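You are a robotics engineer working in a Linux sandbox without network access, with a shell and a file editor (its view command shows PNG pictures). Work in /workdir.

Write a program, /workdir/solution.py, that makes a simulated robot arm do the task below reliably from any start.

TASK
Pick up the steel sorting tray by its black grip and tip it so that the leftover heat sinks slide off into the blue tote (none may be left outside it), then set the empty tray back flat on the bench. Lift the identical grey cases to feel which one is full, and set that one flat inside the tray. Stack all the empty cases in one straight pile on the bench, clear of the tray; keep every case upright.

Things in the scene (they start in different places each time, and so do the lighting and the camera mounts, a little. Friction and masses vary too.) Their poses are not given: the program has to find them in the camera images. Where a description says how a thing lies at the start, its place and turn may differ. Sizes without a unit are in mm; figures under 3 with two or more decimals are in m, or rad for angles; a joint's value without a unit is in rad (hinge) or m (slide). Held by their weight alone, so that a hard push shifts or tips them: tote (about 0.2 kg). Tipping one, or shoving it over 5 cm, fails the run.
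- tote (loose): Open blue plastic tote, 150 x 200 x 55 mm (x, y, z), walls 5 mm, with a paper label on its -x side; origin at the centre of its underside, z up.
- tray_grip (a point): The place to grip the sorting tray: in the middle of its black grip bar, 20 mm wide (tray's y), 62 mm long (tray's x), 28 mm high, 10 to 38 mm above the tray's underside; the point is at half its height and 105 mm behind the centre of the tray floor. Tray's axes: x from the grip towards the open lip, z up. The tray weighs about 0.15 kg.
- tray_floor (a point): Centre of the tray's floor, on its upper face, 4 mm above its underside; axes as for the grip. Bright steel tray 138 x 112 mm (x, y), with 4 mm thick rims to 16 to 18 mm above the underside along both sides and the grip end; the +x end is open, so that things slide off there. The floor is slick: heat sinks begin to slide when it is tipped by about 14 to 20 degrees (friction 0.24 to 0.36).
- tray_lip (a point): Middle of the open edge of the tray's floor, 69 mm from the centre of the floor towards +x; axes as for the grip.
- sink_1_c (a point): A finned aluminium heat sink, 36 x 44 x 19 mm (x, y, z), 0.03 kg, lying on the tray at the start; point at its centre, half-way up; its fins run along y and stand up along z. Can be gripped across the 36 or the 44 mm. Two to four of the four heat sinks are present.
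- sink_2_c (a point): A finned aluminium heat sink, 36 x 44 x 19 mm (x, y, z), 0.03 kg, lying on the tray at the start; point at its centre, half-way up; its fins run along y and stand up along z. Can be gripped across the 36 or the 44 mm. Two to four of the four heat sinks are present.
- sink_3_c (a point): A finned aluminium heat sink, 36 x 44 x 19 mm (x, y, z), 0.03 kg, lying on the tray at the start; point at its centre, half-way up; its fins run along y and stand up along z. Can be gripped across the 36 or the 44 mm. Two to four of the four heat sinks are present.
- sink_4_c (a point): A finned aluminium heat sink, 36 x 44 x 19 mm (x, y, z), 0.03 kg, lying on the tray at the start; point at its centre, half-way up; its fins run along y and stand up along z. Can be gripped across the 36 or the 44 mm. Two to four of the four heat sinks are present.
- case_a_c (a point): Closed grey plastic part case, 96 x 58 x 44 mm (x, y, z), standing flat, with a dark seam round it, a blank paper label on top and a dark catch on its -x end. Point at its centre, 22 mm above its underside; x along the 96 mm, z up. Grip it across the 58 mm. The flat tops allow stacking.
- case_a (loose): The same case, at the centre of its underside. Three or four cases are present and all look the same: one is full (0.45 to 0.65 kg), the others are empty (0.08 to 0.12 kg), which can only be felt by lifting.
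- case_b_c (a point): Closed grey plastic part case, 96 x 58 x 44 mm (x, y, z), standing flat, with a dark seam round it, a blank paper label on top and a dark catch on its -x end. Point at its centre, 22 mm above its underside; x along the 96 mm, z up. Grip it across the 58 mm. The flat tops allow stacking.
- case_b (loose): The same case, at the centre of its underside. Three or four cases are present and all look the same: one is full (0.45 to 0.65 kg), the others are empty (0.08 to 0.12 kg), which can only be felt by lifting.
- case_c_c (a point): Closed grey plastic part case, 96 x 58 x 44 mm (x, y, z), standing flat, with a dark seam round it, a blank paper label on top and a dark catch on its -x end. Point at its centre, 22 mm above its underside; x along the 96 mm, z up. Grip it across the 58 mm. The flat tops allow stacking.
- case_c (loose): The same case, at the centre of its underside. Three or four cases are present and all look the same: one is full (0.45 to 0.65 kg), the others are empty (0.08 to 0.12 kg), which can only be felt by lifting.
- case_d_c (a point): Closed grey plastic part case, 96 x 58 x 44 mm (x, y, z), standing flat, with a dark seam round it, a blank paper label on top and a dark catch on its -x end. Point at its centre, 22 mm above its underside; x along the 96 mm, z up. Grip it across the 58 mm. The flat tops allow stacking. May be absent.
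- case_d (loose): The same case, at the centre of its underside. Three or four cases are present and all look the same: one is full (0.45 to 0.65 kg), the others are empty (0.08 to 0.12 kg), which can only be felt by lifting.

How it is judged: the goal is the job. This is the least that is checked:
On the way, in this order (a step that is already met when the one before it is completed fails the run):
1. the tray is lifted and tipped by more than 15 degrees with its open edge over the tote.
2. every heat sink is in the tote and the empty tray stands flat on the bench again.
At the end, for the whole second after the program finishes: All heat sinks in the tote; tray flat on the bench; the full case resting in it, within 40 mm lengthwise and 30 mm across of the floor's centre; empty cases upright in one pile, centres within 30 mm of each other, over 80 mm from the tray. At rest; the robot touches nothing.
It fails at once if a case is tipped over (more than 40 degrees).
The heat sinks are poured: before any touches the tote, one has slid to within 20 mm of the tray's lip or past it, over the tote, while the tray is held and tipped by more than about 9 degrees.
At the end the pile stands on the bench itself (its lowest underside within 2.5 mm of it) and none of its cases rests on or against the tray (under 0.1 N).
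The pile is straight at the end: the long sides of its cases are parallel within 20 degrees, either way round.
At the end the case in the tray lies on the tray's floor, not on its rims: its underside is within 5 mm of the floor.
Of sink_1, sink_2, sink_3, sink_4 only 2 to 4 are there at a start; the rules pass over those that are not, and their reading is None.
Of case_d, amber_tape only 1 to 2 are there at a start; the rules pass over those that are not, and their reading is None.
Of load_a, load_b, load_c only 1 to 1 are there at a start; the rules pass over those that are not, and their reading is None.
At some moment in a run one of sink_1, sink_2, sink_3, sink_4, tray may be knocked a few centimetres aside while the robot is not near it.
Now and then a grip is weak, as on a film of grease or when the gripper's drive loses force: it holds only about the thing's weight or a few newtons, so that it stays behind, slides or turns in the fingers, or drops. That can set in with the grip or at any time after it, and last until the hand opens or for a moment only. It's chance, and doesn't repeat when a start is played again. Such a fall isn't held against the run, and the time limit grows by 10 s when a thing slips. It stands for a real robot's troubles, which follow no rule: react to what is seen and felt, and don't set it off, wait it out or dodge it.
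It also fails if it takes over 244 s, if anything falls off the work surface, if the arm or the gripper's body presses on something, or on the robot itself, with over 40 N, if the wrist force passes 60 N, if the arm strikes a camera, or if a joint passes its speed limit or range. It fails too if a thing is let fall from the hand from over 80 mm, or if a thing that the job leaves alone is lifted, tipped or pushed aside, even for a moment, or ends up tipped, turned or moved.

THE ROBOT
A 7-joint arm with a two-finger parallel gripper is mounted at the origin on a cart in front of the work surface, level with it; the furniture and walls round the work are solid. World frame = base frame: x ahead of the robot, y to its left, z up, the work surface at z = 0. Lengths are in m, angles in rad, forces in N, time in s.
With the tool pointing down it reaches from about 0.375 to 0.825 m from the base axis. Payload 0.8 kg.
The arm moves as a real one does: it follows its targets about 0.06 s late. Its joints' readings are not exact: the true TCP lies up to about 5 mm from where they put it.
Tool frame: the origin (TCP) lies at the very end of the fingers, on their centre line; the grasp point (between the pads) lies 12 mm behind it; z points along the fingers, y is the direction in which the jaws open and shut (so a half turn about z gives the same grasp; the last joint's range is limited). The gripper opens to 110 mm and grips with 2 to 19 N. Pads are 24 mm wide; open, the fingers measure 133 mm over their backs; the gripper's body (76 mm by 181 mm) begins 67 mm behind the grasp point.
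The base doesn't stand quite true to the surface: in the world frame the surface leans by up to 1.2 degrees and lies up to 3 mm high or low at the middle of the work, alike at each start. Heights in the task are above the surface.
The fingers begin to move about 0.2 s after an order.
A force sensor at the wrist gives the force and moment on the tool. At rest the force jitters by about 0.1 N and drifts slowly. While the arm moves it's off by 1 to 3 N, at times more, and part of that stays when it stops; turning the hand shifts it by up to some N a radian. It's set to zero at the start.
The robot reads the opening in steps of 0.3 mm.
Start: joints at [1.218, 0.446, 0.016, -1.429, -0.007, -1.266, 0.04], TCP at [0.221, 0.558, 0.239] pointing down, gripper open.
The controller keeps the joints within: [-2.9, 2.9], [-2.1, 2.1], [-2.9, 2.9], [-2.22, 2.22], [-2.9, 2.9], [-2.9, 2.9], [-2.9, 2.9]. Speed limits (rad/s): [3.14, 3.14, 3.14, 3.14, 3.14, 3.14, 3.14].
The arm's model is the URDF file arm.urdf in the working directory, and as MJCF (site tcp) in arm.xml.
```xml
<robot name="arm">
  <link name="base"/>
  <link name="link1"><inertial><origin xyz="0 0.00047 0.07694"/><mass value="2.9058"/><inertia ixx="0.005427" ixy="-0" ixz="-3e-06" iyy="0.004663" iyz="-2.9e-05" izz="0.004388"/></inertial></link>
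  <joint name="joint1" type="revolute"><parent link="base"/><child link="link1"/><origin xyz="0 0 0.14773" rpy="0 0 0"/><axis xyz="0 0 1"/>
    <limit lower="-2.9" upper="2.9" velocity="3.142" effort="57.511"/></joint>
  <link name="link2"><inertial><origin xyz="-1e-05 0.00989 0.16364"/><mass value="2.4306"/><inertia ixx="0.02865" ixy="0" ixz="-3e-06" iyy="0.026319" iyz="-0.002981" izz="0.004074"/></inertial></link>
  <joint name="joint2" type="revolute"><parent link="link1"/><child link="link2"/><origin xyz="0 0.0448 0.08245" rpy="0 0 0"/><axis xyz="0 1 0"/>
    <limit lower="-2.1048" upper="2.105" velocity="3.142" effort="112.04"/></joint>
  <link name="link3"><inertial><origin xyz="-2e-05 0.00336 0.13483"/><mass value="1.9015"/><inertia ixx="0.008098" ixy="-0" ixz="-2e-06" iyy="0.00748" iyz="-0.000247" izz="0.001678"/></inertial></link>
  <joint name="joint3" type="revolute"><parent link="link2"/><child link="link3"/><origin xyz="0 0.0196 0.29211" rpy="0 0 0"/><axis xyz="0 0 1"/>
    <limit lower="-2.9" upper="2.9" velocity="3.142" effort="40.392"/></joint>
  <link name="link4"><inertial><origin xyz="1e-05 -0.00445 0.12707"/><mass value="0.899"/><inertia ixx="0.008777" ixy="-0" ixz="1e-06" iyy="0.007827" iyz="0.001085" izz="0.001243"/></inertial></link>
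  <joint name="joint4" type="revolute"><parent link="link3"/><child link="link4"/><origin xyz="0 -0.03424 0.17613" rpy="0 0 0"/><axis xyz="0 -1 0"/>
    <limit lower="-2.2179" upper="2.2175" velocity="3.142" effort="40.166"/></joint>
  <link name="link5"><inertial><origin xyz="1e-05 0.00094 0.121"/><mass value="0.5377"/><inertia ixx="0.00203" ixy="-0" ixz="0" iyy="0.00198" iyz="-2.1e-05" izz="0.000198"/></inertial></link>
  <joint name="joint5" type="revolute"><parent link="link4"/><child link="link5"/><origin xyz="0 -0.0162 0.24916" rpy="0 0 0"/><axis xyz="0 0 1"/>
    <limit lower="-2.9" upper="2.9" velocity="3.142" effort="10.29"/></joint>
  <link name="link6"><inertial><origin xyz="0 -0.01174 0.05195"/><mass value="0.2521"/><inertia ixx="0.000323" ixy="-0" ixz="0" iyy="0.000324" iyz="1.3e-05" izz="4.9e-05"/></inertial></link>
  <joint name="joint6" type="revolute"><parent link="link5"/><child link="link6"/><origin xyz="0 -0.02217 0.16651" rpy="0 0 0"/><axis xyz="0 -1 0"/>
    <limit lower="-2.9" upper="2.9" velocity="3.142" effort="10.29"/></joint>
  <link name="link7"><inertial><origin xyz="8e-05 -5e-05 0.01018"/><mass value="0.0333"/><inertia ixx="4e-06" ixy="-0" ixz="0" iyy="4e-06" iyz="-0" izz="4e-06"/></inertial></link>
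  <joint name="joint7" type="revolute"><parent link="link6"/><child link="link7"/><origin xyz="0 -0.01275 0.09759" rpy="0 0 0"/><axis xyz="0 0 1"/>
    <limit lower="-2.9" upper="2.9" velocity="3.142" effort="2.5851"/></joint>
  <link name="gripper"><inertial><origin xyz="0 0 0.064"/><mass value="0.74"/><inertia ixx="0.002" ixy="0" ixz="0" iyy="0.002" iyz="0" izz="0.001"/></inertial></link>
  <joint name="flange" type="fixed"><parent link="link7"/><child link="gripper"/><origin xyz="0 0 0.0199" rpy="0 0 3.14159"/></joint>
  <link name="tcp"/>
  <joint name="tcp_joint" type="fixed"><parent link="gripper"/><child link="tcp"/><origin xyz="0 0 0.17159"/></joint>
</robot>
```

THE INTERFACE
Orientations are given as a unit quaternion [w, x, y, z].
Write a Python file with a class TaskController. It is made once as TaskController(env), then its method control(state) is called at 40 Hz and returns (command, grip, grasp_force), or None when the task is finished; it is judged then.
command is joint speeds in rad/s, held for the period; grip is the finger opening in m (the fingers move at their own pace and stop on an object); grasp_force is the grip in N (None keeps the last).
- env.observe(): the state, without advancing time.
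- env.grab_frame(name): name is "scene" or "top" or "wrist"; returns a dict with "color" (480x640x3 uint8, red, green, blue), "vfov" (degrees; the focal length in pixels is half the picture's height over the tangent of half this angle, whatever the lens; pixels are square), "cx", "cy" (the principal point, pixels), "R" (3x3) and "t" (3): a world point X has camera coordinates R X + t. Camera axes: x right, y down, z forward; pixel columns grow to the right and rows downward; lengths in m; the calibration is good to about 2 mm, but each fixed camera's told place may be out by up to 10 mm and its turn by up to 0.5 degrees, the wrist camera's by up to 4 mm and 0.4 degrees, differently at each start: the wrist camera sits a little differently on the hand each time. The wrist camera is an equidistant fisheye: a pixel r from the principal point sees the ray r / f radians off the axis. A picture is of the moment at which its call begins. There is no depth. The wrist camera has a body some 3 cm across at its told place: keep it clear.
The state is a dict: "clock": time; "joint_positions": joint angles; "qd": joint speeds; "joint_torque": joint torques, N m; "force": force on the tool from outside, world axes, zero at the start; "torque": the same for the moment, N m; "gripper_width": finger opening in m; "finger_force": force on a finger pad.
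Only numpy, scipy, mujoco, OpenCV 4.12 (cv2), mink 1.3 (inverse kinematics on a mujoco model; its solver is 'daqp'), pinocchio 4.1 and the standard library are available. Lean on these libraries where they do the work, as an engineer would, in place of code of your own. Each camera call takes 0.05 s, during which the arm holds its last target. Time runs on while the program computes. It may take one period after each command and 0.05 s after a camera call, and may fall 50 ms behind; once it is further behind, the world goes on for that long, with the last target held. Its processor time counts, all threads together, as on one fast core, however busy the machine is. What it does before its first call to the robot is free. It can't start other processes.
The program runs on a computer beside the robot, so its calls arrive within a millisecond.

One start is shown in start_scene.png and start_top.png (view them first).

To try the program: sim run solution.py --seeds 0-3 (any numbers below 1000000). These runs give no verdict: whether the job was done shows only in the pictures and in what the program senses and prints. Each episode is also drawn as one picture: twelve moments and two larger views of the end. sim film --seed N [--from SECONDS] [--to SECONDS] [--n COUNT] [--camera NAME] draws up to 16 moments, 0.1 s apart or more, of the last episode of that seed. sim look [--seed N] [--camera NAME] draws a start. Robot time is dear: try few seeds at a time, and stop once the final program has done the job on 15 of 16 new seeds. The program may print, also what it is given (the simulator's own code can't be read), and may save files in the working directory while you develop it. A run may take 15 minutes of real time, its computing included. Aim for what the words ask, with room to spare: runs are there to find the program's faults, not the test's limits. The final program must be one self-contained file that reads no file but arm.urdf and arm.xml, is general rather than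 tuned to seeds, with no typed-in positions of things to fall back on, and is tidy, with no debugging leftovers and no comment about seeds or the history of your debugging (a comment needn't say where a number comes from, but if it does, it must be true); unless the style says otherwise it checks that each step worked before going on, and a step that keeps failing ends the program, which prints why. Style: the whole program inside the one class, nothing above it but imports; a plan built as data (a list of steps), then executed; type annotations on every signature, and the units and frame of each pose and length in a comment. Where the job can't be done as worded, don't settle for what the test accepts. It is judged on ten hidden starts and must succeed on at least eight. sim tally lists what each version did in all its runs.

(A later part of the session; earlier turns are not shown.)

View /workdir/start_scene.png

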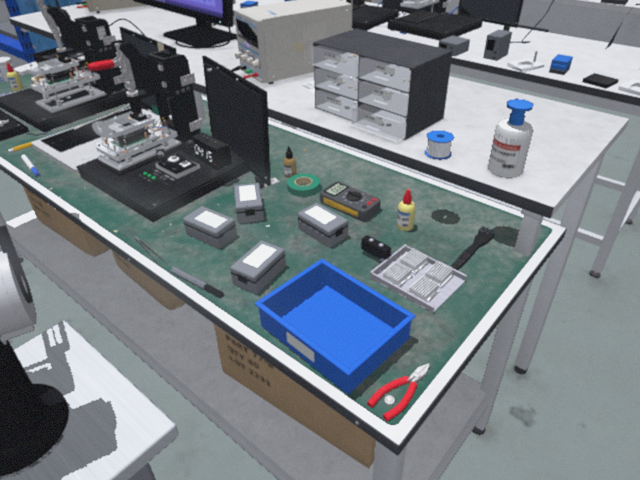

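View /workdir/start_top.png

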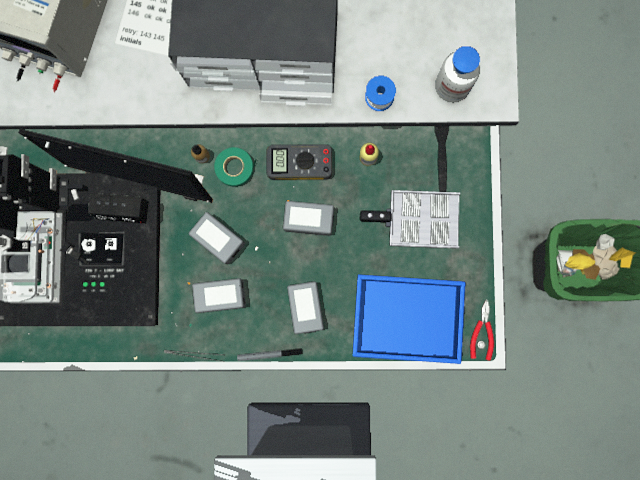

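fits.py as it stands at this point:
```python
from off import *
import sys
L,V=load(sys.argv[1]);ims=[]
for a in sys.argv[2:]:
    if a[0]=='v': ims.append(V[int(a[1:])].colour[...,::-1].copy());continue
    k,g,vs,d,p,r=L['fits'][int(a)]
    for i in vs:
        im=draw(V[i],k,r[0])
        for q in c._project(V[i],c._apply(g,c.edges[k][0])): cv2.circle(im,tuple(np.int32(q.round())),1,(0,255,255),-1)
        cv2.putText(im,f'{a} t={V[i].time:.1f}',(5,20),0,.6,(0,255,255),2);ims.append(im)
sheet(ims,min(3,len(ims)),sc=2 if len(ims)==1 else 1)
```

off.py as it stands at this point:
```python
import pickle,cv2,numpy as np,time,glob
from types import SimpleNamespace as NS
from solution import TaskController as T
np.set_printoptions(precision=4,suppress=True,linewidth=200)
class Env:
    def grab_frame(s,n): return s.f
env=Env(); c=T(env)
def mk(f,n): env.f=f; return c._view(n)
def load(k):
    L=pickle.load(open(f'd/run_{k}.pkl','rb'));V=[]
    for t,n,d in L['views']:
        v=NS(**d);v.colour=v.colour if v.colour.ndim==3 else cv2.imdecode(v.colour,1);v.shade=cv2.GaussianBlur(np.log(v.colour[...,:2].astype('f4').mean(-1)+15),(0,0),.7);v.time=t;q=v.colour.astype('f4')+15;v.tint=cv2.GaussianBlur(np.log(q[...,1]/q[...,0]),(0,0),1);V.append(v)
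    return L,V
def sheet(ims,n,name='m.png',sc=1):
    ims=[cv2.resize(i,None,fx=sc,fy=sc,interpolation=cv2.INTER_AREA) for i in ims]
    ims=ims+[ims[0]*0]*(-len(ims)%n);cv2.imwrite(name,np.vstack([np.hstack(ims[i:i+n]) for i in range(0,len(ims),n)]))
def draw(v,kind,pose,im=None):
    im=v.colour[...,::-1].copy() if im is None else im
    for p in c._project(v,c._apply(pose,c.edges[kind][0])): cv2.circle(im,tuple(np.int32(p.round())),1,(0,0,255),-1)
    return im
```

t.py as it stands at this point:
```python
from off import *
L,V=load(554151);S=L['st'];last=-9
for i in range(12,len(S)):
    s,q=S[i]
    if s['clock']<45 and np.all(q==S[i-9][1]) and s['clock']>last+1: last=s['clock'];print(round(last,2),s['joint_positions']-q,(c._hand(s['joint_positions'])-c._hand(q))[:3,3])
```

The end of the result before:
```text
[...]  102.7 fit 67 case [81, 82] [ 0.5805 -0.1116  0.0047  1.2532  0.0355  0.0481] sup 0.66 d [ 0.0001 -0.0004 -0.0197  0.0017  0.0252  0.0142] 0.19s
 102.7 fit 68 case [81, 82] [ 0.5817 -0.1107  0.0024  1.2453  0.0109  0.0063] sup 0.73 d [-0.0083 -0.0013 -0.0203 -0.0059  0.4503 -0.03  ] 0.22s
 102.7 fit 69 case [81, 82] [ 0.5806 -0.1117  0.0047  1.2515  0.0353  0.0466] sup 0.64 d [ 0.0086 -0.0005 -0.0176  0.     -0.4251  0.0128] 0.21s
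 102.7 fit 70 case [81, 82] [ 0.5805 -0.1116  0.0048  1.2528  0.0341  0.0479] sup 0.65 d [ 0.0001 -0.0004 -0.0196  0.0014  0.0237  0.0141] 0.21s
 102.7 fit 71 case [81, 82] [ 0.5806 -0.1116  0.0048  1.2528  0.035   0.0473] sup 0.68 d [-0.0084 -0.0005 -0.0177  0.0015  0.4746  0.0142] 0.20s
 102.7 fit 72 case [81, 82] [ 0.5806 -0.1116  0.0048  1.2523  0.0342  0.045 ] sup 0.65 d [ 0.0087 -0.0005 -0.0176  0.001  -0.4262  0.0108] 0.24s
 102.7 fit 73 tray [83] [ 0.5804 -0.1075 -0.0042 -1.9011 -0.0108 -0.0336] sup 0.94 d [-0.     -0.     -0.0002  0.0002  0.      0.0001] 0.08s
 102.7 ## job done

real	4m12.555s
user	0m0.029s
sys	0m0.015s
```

```bash
cd /workdir; python fits.py 653619 15 16 26 31 48 v78; cp m.png m2.png; cat > t.py <<'E'
from off import *
L,V=load(503179)
for s,q in L['st']:
    t=s['clock']
    if (61.7<t<62 or 73.6<t<73.85) or (83.3<t<87.3 and round(t*40)%6==0):
        c.state=s;H=c._hand();print(round(t,2),c._coords(H),(H[:3,:3].T@s['force']).round(2),(H[:3,:3].T@s['torque']).round(3),round(s['gripper_width'],4),round(s['finger_force'],1))
D=L['clut']
for z in (10,18,30):
  print(z)
  for ix in range(84,68,-1): print('%.3f'%(.28+ix*.005),''.join('#' if D[ix,iy,z]<0 else '.' for iy in range(148,118,-1)),'y .26...115')
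E
python t.py; python fits.py 503179 38 41 35 31 v104 v42; sim film --seed 2 --from 60.6 --to 62.1 --n 4 --camera wrist
```

View /workdir/m2.png

View /workdir/m.png

```text
61.73 [ 0.6208  0.1605  0.2468 -1.4672  0.6905 -0.0284] [-1.19 -0.57  0.41] [ 0.001 -0.332  0.003] 0.086 0.0
61.75 [ 0.6206  0.1603  0.2388 -1.4666  0.6902 -0.0287] [-1.91 -2.3   1.8 ] [-0.294 -0.108  0.055] 0.086 1.2
61.77 [ 0.6202  0.1601  0.2303 -1.4655  0.6899 -0.0297] [-2.58 -5.62  4.59] [-0.652  0.078  0.104] 0.086 2.6
61.8 [ 0.6197  0.1597  0.2215 -1.4647  0.69   -0.0307] [-4.51 -8.57  7.77] [-1.088  0.259  0.154] 0.086 4.3
61.83 [ 0.6192  0.1593  0.2123 -1.4641  0.6902 -0.0317] [ -4.47 -11.94  12.26] [-1.506  0.422  0.206] 0.086 6.0
61.85 [ 0.6187  0.1586  0.2031 -1.4659  0.6899 -0.0343] [-2.88 -9.62 10.08] [-1.322  0.244  0.213] 0.086 5.3
61.88 [ 0.618   0.1579  0.1957 -1.4743  0.6889 -0.0418] [ 2.62 -1.91 -1.89] [-0.265 -0.558  0.043] 0.086 1.1
61.9 [ 0.6171  0.1579  0.1931 -1.4788  0.6892 -0.0474] [ 3.07 -0.84 -4.31] [-0.069 -0.67  -0.02 ] 0.086 0.0
61.92 [ 0.6165  0.1583  0.1946 -1.4792  0.6905 -0.0498] [ 0.21 -0.16 -0.95] [ 0.034 -0.358  0.001] 0.086 0.0
61.95 [ 0.6162  0.1583  0.1973 -1.4781  0.6911 -0.0495] [ 0.31 -1.14 -0.33] [-0.048 -0.386  0.001] 0.086 0.0
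61.98 [ 0.6168  0.1584  0.1999 -1.4755  0.6911 -0.0456] [-0.45 -0.49  0.14] [ 0.013 -0.342  0.001] 0.086 0.0
73.62 [ 0.6201  0.1604  0.2387 -1.4659  0.6899 -0.0284] [-0.56  0.19  0.2 ] [-0.002 -0.338  0.003] 0.086 0.0
73.64 [ 0.6199  0.1602  0.23   -1.4652  0.6895 -0.0289] [-1.77 -2.58  2.01] [-0.298 -0.116  0.065] 0.086 1.2
73.67 [ 0.6195  0.1601  0.221  -1.4642  0.6897 -0.0299] [-2.81 -5.11  5.35] [-0.697  0.074  0.11 ] 0.086 2.8
73.69 [ 0.6189  0.1598  0.2117 -1.4636  0.6901 -0.0313] [-3.29 -8.62  8.61] [-1.094  0.255  0.159] 0.086 4.4
73.72 [ 0.6184  0.1594  0.2022 -1.4634  0.6902 -0.0326] [ -3.19 -11.91  12.51] [-1.495  0.398  0.207] 0.086 6.0
73.74 [ 0.6179  0.1586  0.1927 -1.4654  0.6899 -0.0355] [ -1.56 -10.8   10.22] [-1.286  0.218  0.206] 0.086 5.2
73.77 [ 0.6172  0.158   0.1853 -1.4738  0.6889 -0.0429] [ 4.33 -1.77 -1.6 ] [-0.232 -0.587  0.046] 0.086 1.0
73.79 [ 0.6163  0.1579  0.1827 -1.4783  0.6892 -0.0486] [ 4.03 -0.93 -4.31] [-0.068 -0.666 -0.009] 0.086 0.0
73.82 [ 0.6156  0.1584  0.1842 -1.4786  0.6905 -0.0509] [ 0.08 -0.02 -0.49] [ 0.043 -0.364 -0.004] 0.086 0.0
73.84 [ 0.6154  0.1584  0.1869 -1.4776  0.6912 -0.0506] [ 0.17 -1.47  0.46] [-0.05  -0.389 -0.   ] 0.086 0.0
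83.4 [ 0.6248  0.1323  0.2838 -1.4549  0.2423 -0.0258] [-0.46 -0.24  0.37] [ 0.006 -0.138 -0.005] 0.074 0.0
83.55 [ 0.6247  0.1323  0.2556 -1.455   0.2427 -0.0207] [-0.89 -0.04  1.31] [-0.    -0.136 -0.004] 0.074 0.0
83.7 [ 0.6252  0.1314  0.2024 -1.4546  0.2399 -0.0209] [-1.14 -0.52  0.49] [ 0.002 -0.151  0.002] 0.074 0.0
83.85 [ 0.6246  0.1313  0.1414 -1.4553  0.2398 -0.0249] [-0.19  0.17 -1.16] [ 0.006 -0.161  0.005] 0.074 0.0
84.0 [ 0.624   0.1312  0.092  -1.4559  0.2398 -0.0284] [ 0.77  0.11 -0.03] [ 0.002 -0.167 -0.002] 0.074 0.0
84.15 [ 0.624   0.1312  0.0624 -1.456   0.24   -0.0292] [-0.21 -0.08 -0.81] [ 0.014 -0.163  0.001] 0.074 0.0
84.3 [ 0.6238  0.1314  0.0521 -1.456   0.2411 -0.0304] [ 0.02 -0.69 -0.07] [ 0.    -0.149  0.003] 0.074 0.0
84.45 [ 0.6247  0.1316  0.0469 -1.4556  0.2417 -0.0279] [ 0.01  0.13 -0.19] [ 0.014 -0.153 -0.001] 0.074 0.0
84.6 [ 0.624   0.1314  0.0388 -1.4562  0.2419 -0.0305] [ 0.27 -0.06  0.01] [ 0.006 -0.149  0.   ] 0.074 0.0
84.75 [ 0.6238  0.1313  0.0315 -1.4562  0.2418 -0.0315] [ 0.42 -0.26 -0.42] [ 0.013 -0.149 -0.003] 0.074 0.0
84.9 [ 0.6237  0.1313  0.0246 -1.4564  0.2419 -0.0318] [ 0.5  -0.27 -0.27] [ 0.007 -0.152  0.002] 0.074 0.0
85.05 [ 0.6237  0.1313  0.0178 -1.4564  0.242  -0.0318] [-0.31 -0.43  0.43] [ 0.011 -0.153 -0.001] 0.074 0.0
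85.2 [ 0.6237  0.1314  0.011  -1.4564  0.2421 -0.0319] [-0.53 -0.19 -0.  ] [ 0.018 -0.163 -0.001] 0.074 0.0
85.35 [ 0.6232  0.1313  0.0054 -1.4567  0.2421 -0.0332] [-0.07 -0.22 -0.46] [ 0.003 -0.158  0.003] 0.074 0.0
85.5 [ 0.6233  0.1313  0.0053 -1.4566  0.2421 -0.0331] [ 0.03 -0.3  -0.14] [ 0.009 -0.154  0.005] 0.074 0.0
85.65 [ 0.6232  0.1313  0.0053 -1.4568  0.2422 -0.0332] [ 0.03 -0.08  0.06] [ 0.007 -0.155 -0.002] 0.074 0.0
85.8 [ 0.6233  0.1313  0.0053 -1.4567  0.2421 -0.0331] [-0.03 -0.4  -0.07] [ 0.019 -0.149  0.002] 0.074 0.0
85.95 [ 0.6233  0.1314  0.0054 -1.4566  0.2421 -0.033 ] [-0.02 -0.1  -0.06] [ 0.013 -0.153  0.001] 0.074 0.0
86.1 [ 0.6232  0.1313  0.0053 -1.4566  0.2422 -0.0331] [-0.19 -0.68  0.05] [-0.038 -0.163  0.003] 0.0585 0.1
86.25 [ 0.6233  0.1314  0.0053 -1.4565  0.2422 -0.0331] [-0.19 -0.35  0.13] [ 0.04  -0.139  0.008] 0.0582 18.9
86.4 [ 0.6233  0.1313  0.0054 -1.4566  0.2422 -0.0331] [-0.16 -0.47  0.13] [ 0.043 -0.141  0.009] 0.0582 18.9
86.55 [ 0.6221  0.1315  0.0091 -1.4563  0.2433 -0.0358] [ 0.44 -0.03 -0.86] [ 0.018 -0.227  0.001] 0.0582 18.9
86.7 [ 0.6211  0.1318  0.0164 -1.4577  0.2445 -0.0369] [ 0.3  -0.67 -0.63] [ 0.018 -0.208  0.001] 0.0582 18.9
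86.85 [ 0.6221  0.1318  0.0231 -1.4569  0.2443 -0.0343] [-0.03 -0.15 -0.64] [ 0.019 -0.212  0.004] 0.0582 18.9
87.0 [ 0.623   0.1318  0.024  -1.4564  0.244  -0.0325] [-0.11 -0.16 -0.99] [ 0.01  -0.222  0.   ] 0.0582 18.9
87.15 [ 0.6234  0.1318  0.0243 -1.4562  0.2439 -0.0319] [ 0.04 -0.36 -0.79] [ 0.012 -0.223 -0.   ] 0.0582 18.9
10
0.700 ###.......................#.## y .26...115
0.695 ###.......................##.# y .26...115
0.690 ######.....................#.# y .26...115
0.685 ############...............##. y .26...115
0.680 ##############................ y .26...115
0.675 ################.............. y .26...115
0.670 #.################............ y .26...115
0.665 #.....##############.......... y .26...115
0.660 #........############......... y .26...115
0.655 #............########......... y .26...115
0.650 #..................#.......... y .26...115
0.645 .#............................ y .26...115
0.640 .............................. y .26...115
0.635 .............................. y .26...115
0.630 .............................. y .26...115
0.625 .............................. y .26...115
18
0.700 #####......................... y .26...115
0.695 #####.........#............... y .26...115
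0.690 #######.......##.............. y .26...115
0.685 ###########..###.............. y .26...115
0.680 ################.............. y .26...115
0.675 #################............. y .26...115
0.670 ##################............ y .26...115
0.665 ######..#############......... y .26...115
0.660 ###........###########........ y .26...115
0.655 ###............#######........ y .26...115
0.650 ###........................... y .26...115
0.645 ###........................... y .26...115
0.640 ####.......................... y .26...115
0.635 ####.......................... y .26...115
0.630 ####.......................... y .26...115
0.625 ####.......................... y .26...115
30
0.700 ######........................ y .26...115
0.695 #######........#.............. y .26...115
0.690 ########.......##............. y .26...115
0.685 ###########....###............ y .26...115
0.680 ###################........... y .26...115
0.675 ###################........... y .26...115
0.670 ###################........... y .26...115
0.665 #######...###########......... y .26...115
0.660 #######......#########........ y .26...115
0.655 ####..............##.##....... y .26...115
0.650 #####......................... y .26...115
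0.645 #####......................... y .26...115
0.640 #####......................... y .26...115
0.635 #####......................... y .26...115
0.630 #####......................... y .26...115
0.625 #####......................... y .26...115
picture: /workdir/pics/part_1_2.png
```

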